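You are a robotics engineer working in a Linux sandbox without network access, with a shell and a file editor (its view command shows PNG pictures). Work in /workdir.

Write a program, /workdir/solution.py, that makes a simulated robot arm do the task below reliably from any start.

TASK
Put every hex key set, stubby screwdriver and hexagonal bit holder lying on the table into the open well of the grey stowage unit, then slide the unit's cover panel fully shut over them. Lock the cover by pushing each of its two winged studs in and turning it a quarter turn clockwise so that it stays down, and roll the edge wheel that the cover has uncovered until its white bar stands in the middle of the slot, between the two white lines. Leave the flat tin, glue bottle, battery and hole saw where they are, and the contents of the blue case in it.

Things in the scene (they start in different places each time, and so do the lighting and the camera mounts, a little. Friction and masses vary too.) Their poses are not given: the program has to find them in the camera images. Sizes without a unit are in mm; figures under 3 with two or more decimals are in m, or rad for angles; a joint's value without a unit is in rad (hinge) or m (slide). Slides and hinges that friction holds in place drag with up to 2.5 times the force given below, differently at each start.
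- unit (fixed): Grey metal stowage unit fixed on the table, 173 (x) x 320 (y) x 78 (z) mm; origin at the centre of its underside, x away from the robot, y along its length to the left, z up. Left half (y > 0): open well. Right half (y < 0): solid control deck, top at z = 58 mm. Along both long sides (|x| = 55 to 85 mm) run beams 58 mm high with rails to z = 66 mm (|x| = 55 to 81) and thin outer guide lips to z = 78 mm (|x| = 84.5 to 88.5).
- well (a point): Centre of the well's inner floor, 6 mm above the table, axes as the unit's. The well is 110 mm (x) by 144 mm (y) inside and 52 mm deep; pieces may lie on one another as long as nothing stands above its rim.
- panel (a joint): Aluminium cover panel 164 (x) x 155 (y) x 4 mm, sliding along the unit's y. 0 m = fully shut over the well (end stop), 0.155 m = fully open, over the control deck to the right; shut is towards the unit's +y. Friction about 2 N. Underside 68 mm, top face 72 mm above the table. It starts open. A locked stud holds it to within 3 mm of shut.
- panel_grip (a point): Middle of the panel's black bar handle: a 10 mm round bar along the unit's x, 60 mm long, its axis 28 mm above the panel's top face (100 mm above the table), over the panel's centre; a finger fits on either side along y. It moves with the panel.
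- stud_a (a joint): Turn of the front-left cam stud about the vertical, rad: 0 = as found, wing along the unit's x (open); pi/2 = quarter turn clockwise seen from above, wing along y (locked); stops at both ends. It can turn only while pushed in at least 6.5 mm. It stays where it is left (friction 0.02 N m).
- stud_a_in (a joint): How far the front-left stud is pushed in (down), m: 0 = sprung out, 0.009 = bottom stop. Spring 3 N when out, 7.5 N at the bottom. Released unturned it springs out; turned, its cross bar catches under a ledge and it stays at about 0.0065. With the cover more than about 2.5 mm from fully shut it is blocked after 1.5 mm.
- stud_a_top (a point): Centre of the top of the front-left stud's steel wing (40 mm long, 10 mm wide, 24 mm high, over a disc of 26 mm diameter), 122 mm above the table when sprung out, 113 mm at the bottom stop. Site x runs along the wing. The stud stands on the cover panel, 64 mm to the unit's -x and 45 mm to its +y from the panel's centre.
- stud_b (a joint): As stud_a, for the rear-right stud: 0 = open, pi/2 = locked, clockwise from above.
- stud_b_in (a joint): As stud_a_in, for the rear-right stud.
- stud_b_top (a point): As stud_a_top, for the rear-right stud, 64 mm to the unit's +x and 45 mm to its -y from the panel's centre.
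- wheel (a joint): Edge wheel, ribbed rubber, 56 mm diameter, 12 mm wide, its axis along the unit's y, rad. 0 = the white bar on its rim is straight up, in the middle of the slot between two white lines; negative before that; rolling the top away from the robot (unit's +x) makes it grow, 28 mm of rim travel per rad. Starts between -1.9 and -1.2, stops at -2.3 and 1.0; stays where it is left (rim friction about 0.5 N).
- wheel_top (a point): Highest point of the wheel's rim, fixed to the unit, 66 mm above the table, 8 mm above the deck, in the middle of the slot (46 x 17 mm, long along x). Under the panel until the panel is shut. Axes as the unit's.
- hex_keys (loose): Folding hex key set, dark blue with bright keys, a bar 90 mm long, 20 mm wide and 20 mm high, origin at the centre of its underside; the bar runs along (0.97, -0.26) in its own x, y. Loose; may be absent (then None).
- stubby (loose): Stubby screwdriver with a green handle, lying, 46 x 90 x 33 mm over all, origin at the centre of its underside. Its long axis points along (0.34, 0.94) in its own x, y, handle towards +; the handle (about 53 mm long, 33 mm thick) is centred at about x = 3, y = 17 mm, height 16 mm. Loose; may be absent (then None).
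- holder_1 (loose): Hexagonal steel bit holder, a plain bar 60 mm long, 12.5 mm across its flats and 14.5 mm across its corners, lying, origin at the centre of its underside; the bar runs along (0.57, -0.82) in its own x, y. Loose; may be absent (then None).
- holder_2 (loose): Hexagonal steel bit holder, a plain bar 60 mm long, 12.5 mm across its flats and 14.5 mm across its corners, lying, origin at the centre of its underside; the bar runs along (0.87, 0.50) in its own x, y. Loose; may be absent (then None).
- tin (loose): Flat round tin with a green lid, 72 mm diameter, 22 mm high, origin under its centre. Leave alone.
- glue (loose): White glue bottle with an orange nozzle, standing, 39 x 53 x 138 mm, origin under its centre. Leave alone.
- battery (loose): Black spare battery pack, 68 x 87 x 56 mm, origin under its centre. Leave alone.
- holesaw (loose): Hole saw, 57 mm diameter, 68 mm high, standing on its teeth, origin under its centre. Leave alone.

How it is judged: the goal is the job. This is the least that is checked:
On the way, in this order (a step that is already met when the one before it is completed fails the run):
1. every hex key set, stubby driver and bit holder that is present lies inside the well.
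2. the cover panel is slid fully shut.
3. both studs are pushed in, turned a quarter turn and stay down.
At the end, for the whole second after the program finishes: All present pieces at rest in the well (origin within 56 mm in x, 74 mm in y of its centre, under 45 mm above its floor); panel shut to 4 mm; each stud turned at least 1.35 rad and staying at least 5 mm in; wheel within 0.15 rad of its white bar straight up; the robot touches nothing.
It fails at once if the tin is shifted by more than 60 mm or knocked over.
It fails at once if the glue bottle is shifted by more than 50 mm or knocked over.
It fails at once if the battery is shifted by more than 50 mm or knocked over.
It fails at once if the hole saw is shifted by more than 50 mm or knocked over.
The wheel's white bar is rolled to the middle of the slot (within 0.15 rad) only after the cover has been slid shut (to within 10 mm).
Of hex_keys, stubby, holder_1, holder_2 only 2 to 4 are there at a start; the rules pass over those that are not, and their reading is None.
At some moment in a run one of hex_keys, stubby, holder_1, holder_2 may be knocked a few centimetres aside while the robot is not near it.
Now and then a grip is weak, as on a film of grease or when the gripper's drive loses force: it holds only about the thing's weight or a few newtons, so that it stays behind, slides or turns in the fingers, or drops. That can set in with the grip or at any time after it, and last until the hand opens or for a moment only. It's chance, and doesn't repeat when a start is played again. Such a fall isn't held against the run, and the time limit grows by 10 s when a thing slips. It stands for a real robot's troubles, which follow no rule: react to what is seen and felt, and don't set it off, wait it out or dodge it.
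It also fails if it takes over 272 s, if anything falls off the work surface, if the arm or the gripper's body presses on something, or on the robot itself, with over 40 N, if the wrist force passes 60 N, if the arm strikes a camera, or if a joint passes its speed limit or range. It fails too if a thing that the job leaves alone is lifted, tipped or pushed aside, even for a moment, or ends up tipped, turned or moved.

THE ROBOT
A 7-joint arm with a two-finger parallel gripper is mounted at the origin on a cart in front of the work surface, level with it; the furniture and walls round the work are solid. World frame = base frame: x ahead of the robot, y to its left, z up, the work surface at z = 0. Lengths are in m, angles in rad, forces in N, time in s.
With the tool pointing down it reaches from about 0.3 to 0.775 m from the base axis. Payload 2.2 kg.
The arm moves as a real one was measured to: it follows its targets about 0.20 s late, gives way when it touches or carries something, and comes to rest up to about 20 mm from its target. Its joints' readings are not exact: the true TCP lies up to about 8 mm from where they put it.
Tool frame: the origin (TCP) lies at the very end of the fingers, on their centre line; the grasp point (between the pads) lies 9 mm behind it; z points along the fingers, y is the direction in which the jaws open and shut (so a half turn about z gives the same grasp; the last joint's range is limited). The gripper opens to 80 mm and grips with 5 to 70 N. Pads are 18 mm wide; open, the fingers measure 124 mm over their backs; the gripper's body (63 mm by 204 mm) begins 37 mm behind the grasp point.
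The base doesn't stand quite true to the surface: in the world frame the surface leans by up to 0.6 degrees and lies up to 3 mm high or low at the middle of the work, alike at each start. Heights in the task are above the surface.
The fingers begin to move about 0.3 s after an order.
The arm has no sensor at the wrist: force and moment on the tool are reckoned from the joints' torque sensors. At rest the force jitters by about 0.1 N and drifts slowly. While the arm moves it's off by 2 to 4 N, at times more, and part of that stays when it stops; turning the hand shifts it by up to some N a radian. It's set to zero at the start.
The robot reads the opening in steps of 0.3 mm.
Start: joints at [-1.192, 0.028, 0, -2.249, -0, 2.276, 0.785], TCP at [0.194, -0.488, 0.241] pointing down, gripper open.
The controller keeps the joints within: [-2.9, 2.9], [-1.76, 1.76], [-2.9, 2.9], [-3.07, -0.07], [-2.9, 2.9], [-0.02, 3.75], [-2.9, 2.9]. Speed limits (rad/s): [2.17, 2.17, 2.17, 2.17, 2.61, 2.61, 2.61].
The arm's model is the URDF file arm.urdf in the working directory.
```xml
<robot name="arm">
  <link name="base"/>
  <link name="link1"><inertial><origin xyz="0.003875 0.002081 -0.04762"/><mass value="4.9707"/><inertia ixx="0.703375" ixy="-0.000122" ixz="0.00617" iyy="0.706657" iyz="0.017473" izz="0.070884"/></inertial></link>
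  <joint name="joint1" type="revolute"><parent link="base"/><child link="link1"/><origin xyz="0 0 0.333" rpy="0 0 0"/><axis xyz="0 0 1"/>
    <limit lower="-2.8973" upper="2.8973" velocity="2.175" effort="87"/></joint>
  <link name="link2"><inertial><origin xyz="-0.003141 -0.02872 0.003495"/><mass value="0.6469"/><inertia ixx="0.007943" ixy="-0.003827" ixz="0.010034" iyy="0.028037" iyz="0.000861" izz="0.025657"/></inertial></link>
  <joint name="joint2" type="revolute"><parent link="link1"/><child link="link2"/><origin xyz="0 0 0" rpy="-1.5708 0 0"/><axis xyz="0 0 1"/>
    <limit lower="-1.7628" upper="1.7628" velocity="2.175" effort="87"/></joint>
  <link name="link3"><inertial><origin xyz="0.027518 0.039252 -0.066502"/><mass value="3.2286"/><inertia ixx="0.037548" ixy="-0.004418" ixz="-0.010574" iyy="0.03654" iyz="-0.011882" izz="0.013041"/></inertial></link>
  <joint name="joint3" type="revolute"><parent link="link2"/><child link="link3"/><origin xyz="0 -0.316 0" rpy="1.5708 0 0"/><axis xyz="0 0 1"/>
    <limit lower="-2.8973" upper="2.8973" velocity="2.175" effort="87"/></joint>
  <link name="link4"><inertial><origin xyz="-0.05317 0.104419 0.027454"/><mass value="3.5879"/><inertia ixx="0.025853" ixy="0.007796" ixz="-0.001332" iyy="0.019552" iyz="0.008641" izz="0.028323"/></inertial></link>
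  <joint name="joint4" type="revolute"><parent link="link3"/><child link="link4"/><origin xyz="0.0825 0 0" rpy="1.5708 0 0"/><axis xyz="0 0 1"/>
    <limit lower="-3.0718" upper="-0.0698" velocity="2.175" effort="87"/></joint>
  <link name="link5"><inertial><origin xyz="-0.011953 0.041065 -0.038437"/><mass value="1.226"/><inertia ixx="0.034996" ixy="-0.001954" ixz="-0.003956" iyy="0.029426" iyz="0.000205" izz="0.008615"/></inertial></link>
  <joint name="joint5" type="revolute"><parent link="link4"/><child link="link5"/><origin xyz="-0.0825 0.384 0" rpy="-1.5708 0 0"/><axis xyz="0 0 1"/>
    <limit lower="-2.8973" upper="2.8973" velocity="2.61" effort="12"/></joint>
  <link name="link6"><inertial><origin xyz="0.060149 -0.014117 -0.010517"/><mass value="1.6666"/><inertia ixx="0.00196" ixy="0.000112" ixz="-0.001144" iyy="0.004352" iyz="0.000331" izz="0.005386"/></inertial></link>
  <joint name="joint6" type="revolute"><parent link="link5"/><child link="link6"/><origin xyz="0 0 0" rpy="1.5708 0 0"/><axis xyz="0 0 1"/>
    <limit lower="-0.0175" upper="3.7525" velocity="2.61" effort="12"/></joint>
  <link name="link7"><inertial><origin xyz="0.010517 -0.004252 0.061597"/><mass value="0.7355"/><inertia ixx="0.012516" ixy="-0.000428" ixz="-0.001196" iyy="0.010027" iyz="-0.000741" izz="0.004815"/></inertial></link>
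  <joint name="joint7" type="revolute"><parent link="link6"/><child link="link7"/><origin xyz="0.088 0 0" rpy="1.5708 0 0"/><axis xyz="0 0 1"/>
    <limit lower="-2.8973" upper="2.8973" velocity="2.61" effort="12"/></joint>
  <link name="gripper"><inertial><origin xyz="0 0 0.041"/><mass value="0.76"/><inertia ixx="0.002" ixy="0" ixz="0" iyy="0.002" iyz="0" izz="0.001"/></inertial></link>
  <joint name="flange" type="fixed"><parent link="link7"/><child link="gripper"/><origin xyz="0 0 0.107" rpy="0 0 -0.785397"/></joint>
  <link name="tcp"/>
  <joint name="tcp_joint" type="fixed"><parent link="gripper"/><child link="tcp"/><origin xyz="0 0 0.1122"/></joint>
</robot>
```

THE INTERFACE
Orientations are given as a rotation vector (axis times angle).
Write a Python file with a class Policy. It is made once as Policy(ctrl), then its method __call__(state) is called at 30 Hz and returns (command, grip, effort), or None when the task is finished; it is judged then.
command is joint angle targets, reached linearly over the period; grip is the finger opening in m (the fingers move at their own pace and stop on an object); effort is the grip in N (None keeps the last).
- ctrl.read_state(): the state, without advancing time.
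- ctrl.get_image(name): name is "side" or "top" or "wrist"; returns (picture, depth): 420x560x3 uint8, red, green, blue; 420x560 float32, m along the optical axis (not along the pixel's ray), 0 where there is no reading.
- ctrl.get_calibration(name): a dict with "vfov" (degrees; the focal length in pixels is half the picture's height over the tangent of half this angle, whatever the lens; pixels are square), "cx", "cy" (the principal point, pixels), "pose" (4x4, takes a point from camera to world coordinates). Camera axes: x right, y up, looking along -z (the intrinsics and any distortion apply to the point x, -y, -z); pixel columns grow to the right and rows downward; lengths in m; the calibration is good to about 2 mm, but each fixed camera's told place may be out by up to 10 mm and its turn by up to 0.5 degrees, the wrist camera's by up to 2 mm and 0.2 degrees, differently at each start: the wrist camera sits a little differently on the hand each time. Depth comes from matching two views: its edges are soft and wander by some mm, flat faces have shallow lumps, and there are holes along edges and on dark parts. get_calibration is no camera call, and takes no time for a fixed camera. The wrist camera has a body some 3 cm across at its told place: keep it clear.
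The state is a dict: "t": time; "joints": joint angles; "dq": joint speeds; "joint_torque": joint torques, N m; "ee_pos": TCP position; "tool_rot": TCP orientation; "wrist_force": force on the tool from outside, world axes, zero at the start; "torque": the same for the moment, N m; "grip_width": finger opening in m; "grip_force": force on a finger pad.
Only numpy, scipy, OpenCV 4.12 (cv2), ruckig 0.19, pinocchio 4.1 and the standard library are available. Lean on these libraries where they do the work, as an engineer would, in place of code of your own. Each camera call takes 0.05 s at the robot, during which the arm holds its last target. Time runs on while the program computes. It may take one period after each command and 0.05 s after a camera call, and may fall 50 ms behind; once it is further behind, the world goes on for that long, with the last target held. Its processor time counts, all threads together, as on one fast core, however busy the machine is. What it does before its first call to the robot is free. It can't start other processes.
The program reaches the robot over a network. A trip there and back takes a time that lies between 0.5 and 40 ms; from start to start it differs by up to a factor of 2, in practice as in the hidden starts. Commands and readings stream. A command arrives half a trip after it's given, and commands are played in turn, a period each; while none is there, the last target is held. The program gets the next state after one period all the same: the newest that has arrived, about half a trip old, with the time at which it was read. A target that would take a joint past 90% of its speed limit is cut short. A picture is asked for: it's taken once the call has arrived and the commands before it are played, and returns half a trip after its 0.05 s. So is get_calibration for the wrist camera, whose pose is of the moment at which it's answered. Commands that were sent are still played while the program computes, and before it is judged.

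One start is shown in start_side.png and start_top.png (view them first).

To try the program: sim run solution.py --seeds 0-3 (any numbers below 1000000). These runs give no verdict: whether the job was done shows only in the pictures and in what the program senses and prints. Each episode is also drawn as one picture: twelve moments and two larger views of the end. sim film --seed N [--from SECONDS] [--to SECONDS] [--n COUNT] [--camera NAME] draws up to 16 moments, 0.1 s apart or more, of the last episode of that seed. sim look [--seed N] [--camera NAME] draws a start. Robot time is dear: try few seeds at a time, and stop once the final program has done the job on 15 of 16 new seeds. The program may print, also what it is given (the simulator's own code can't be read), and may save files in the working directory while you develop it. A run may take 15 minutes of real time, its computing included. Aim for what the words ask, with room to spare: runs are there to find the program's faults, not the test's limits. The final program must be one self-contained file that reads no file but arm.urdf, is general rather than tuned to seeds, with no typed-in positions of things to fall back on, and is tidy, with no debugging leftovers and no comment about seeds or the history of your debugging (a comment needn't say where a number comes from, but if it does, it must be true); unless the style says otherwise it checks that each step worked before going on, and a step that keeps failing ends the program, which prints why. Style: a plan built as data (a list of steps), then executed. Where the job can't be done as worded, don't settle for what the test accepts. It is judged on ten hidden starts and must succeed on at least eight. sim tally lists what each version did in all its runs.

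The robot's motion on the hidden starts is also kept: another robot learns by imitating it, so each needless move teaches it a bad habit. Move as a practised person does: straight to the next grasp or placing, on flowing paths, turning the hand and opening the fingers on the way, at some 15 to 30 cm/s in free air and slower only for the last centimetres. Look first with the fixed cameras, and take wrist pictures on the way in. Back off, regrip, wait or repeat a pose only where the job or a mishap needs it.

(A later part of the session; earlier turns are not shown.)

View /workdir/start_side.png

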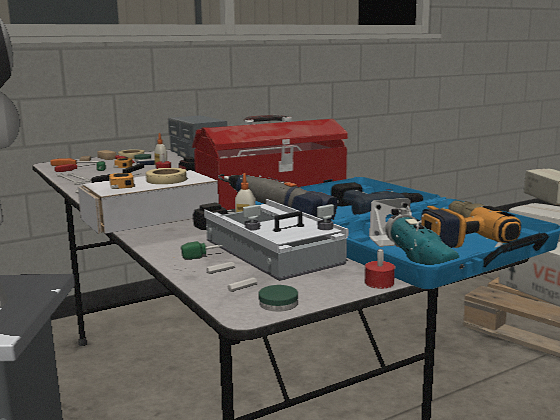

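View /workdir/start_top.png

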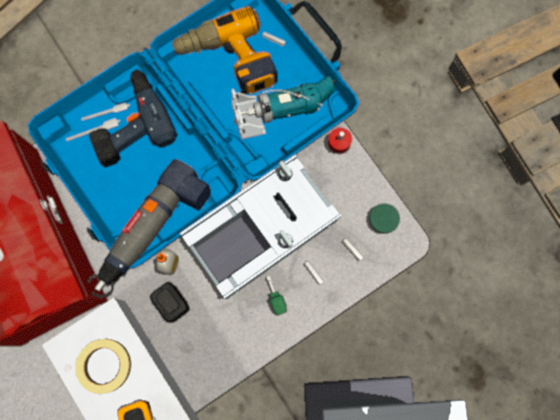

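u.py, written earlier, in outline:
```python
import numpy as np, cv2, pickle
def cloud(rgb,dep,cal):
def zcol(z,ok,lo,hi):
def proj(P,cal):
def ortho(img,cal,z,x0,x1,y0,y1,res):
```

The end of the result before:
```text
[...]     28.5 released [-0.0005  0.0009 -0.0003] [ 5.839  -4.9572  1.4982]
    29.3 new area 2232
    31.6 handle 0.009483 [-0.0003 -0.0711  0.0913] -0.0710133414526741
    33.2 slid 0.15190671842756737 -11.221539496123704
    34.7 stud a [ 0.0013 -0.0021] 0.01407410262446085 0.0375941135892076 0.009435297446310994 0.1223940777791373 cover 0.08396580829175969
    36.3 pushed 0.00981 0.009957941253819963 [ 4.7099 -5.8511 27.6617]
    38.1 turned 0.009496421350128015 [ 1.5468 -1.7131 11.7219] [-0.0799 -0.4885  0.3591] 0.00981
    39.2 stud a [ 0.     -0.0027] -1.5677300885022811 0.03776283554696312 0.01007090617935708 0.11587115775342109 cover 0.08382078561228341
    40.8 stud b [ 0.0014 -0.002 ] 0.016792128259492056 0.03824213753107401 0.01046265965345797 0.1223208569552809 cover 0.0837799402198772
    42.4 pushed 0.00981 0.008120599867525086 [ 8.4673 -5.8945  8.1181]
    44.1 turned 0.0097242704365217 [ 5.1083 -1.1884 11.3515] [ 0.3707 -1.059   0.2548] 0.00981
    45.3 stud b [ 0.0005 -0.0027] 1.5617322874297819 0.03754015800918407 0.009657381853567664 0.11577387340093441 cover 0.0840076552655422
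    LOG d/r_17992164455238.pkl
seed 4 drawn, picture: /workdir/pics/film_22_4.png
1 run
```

```bash
cd /workdir; cat > show.py <<'E'
from u import *
import sys
d=pickle.load(open(f'd/r{sys.argv[1]}.pkl','rb'));log=d['log']
if len(sys.argv)>2: log=[l for l in log if float(sys.argv[2])<l[0]['t']<float(sys.argv[3])]
t=np.array([l[0]['t'] for l in log]);p=np.array([l[0]['ee_pos'] for l in log]);ref=np.array([l[2] for l in log])
U=d['looks'][-1]['up'];L=(p-U[:3,3])@U[:3,:3]
v=np.linalg.norm(np.gradient(p,t,axis=0),axis=1)
plot(t,[('pos',L),('speed',v),('err mm',(p-ref[:,:3])@U[:3,:3]*1e3),('cmd-posture',[l[1][0]-l[4] for l in log]),('F',np.array([l[0]['wrist_force'] for l in log])@U[:3,:3]),('grip',[(l[0]['grip_width']*1e3,l[1][1]*1e3,l[0]['grip_force']) for l in log]),('cpu, dt',np.c_[np.minimum([l[3] for l in log],.15),np.minimum(np.gradient(t),.15)])],'m.png',H=200)
ims=[]
for k in d['looks']:
    im=cv2.resize(d['raw'][k['k']][1][...,::-1],None,fx=.6,fy=.6);cv2.putText(im,'%.1f'%k['t'],(5,20),0,.6,(0,255,255),2);ims.append(im)
    if len(sys.argv)==2: print('%.1f'%k['t'],(k['up'][:3,3]*1e3).round(1),np.arctan2(k['up'][1,0],k['up'][0,0]).round(3),k['unit'][:2,2].round(3),round(k['seen']*1e3,1),[(q['kind'][:3],*(q['place']*1e3).round().astype(int).tolist(),int(q['whole'])) for q in k.get('pieces',[])])
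while len(ims)%5: ims.append(ims[0]*0)
cv2.imwrite('m2.png',np.vstack([np.hstack(ims[i:i+5]) for i in range(0,len(ims),5)]))
E
python3 show.py 4
```

View /workdir/m.png

View /workdir/m2.png

```text
3.0 [6.076e+02 2.226e+02 3.000e-01] 0.503 [-0.006  0.024] -69.8 [('stu', -182, 104, 0), ('bit', -145, -97, 1), ('hex', -166, 5, 1), ('bit', -141, -202, 1)]
3.5 [608.5 223.6   0.8] 0.498 [-0.008  0.02 ] -70.2 [('stu', -182, 104, 0), ('bit', -146, -99, 1), ('hex', -166, 5, 1), ('bit', -141, -202, 1)]
6.6 [ 6.037e+02  2.241e+02 -5.000e-01] 0.501 [-0.02   0.021] -71.9 [('stu', -182, 104, 0), ('bit', -146, -99, 1), ('hex', -166, 5, 1)]
8.3 [603.2 224.1   1.1] 0.502 [-0.021  0.019] -71.3 [('stu', -182, 104, 0), ('bit', -146, -99, 1), ('hex', -166, 5, 1)]
9.5 [ 6.047e+02  2.244e+02 -3.000e-01] 0.506 [-0.014  0.014] -71.0 [('stu', -182, 104, 0), ('bit', -144, -97, 1), ('hex', -166, 5, 1)]
12.6 [602.8 223.4  -1.3] 0.499 [-0.02   0.017] -70.1 [('stu', -182, 104, 0), ('hex', -166, 5, 1)]
14.3 [603.  223.4  -1.1] 0.506 [-0.021  0.017] -71.0 [('stu', -182, 104, 0), ('hex', -166, 5, 1)]
15.4 [604.4 223.7  -1.4] 0.499 [-0.016  0.012] -70.9 [('stu', -178, 101, 1), ('hex', -166, 7, 1)]
18.3 [603.5 223.8  -0.9] 0.502 [-0.02   0.016] -71.0 [('stu', -178, 101, 1)]
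20.1 [603.  223.7  -0.8] 0.5 [-0.02   0.018] -71.2 [('stu', -178, 101, 1)]
21.1 [602.6 223.3  -2.9] 0.503 [-0.017  0.01 ] -71.0 [('stu', -180, 103, 1)]
24.2 [602.5 223.9  -2.4] 0.499 [-0.017  0.016] -71.0 [('stu', -185, 99, 1)]
24.6 [602.5 223.9  -2.4] 0.501 [-0.017  0.016] -71.0 [('stu', -186, 99, 1)]
24.9 [603.  223.8  -2.2] 0.497 [-0.016  0.014] -71.0 [('stu', -187, 99, 1)]
27.7 [605.  224.2  -1.5] 0.502 [-0.02   0.016] -71.0 []
29.3 [603.2 223.4  -1.2] 0.506 [-0.021  0.017] -71.0 []
30.4 [6.050e+02 2.239e+02 3.000e-01] 0.504 [-0.018  0.022] -71.0 []
34.7 [604.4 220.6  -1.5] 0.502 [-0.022  0.016] 84.0 []
39.2 [604.7 220.7  -1.9] 0.508 [-0.023  0.013] 83.8 []
40.8 [ 6.049e+02  2.214e+02 -2.000e-01] 0.497 [-0.019  0.025] 83.8 []
45.3 [ 6.047e+02  2.213e+02 -2.000e-01] 0.5 [-0.022  0.02 ] 84.0 []
46.5 [6.069e+02 2.210e+02 5.000e-01] 0.5 [-0.02   0.021] 84.0 []
```

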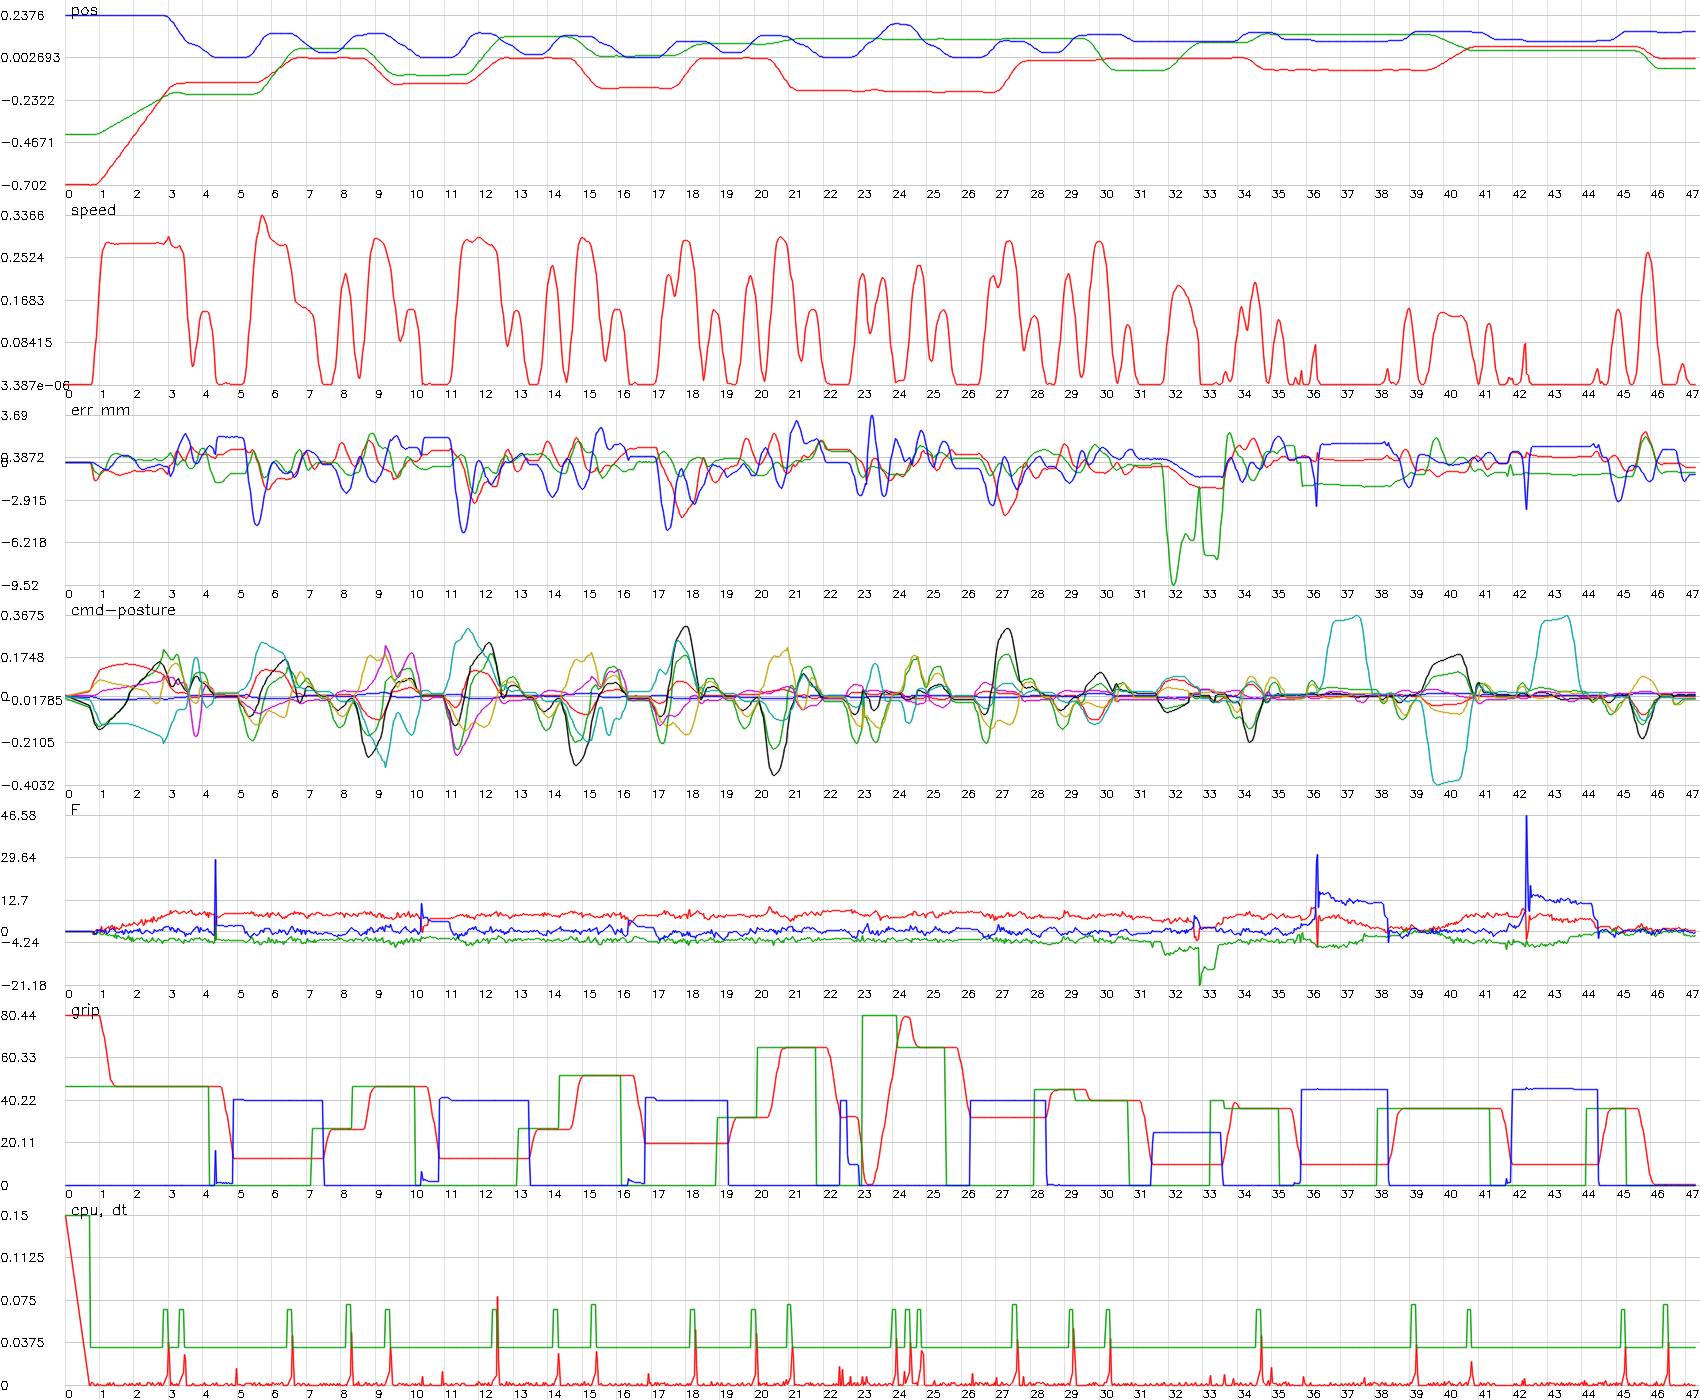

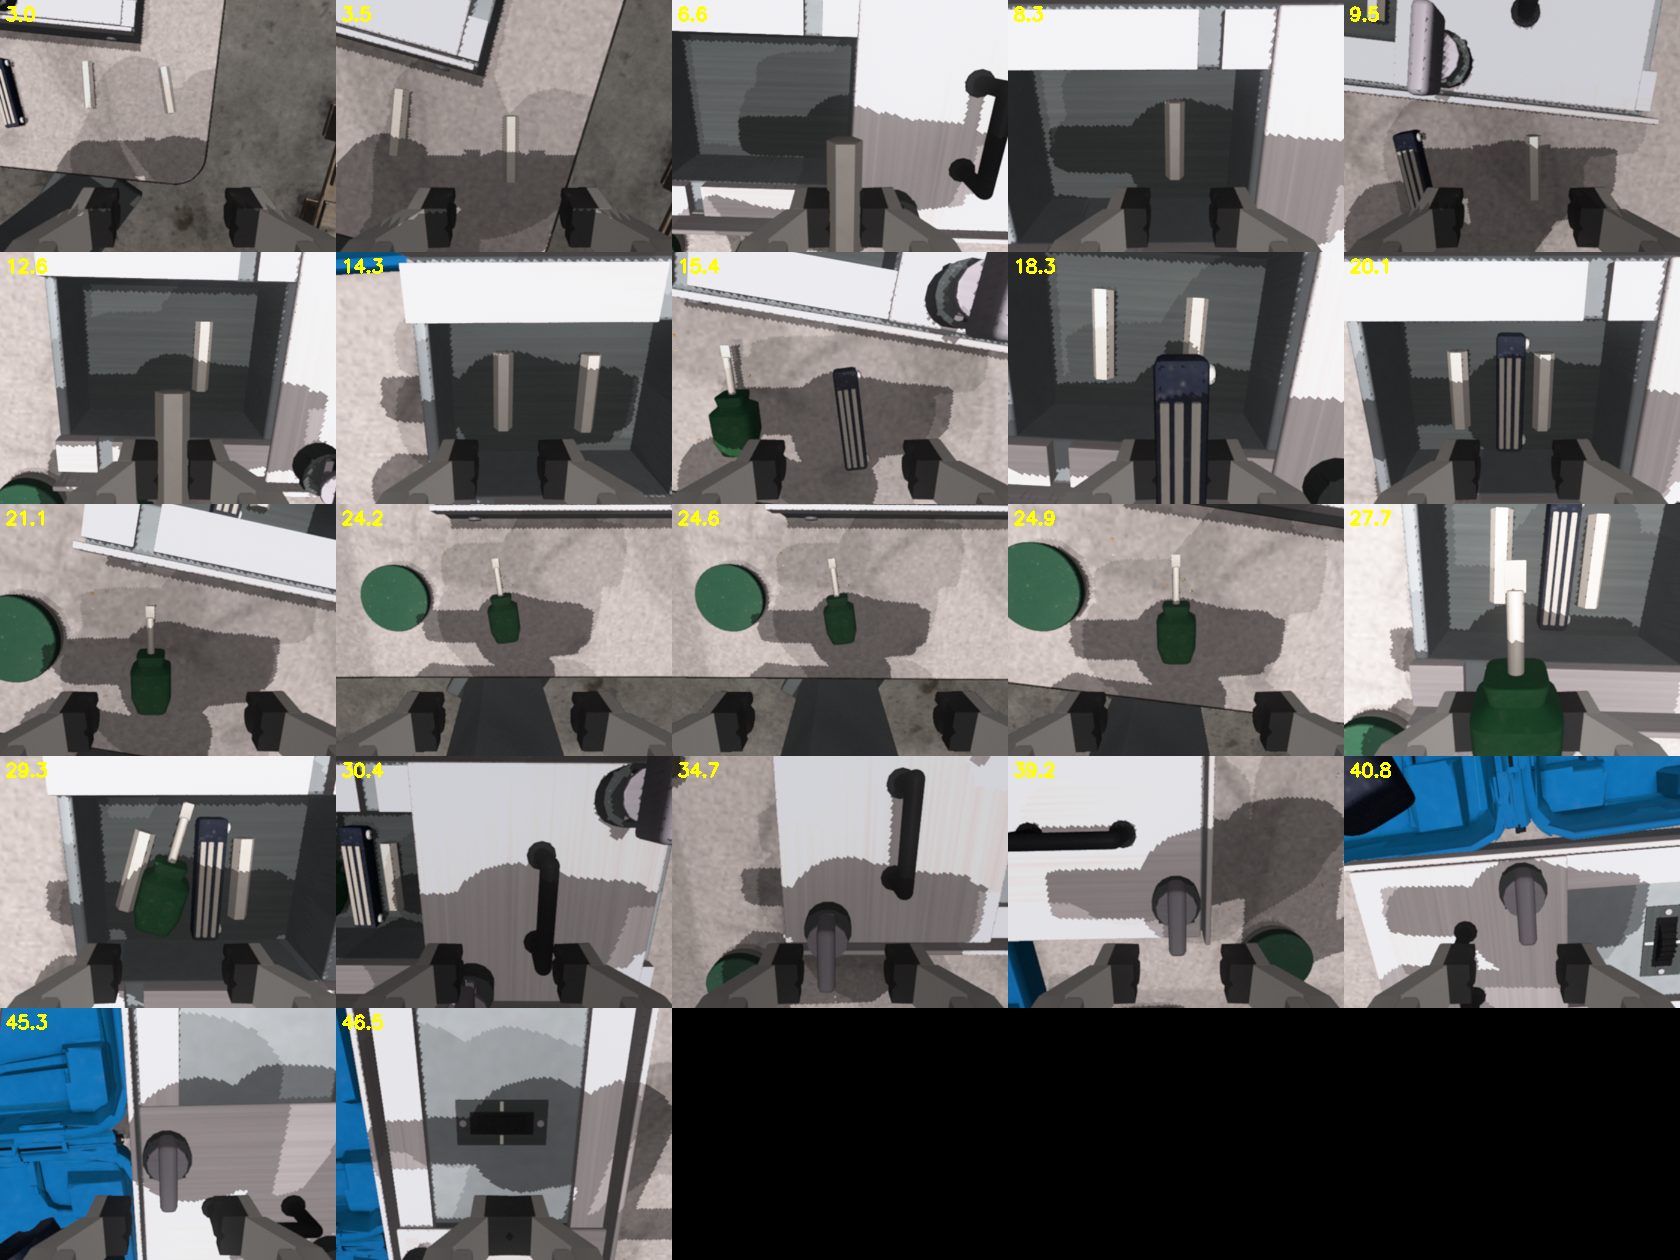

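```bash
cd /workdir; cat > w.py <<'E'
exec(open('body.py').read())
import pickle,sys,u
d=pickle.load(open(f'd/r{sys.argv[1]}.pkl','rb'));rows=[]
for i in map(int,sys.argv[2:]):
    k=d['looks'][i];_,r,dep=d['raw'][k['k']];p=Picture(r,dep,k['lens'],pin.SE3(k['place']));U=k['unit']
    P,c=p.points(1,.02);L=(P-U[:3,3])@U[:3,:3]
    X,Y=np.meshgrid(np.arange(-.06,.06,.0002),np.arange(-.04,-.13,-.0002))
    o=p.sample(np.dstack([X,Y,X*0+.059])@U[:3,:3].T+U[:3,3])[...,::-1].astype(np.uint8)
    H=np.full(X.shape,-1.);i=((-.04-L[:,1])/.0002).astype(int);j=((L[:,0]+.06)/.0002).astype(int);m=(i>=0)&(i<X.shape[0])&(j>=0)&(j<600)
    np.maximum.at(H,(i[m],j[m]),L[m,2]);H=cv2.dilate(H,np.ones((3,3)))
    rows.append(np.hstack([cv2.resize(r[...,::-1],(600,X.shape[0])),(255*(o/255)**.6).astype(np.uint8),u.zcol(H,H>0,.05,.07)]))
cv2.imwrite('m.png',np.vstack(rows))
E
python3 w.py 4 -1 -3
```

View /workdir/m.png

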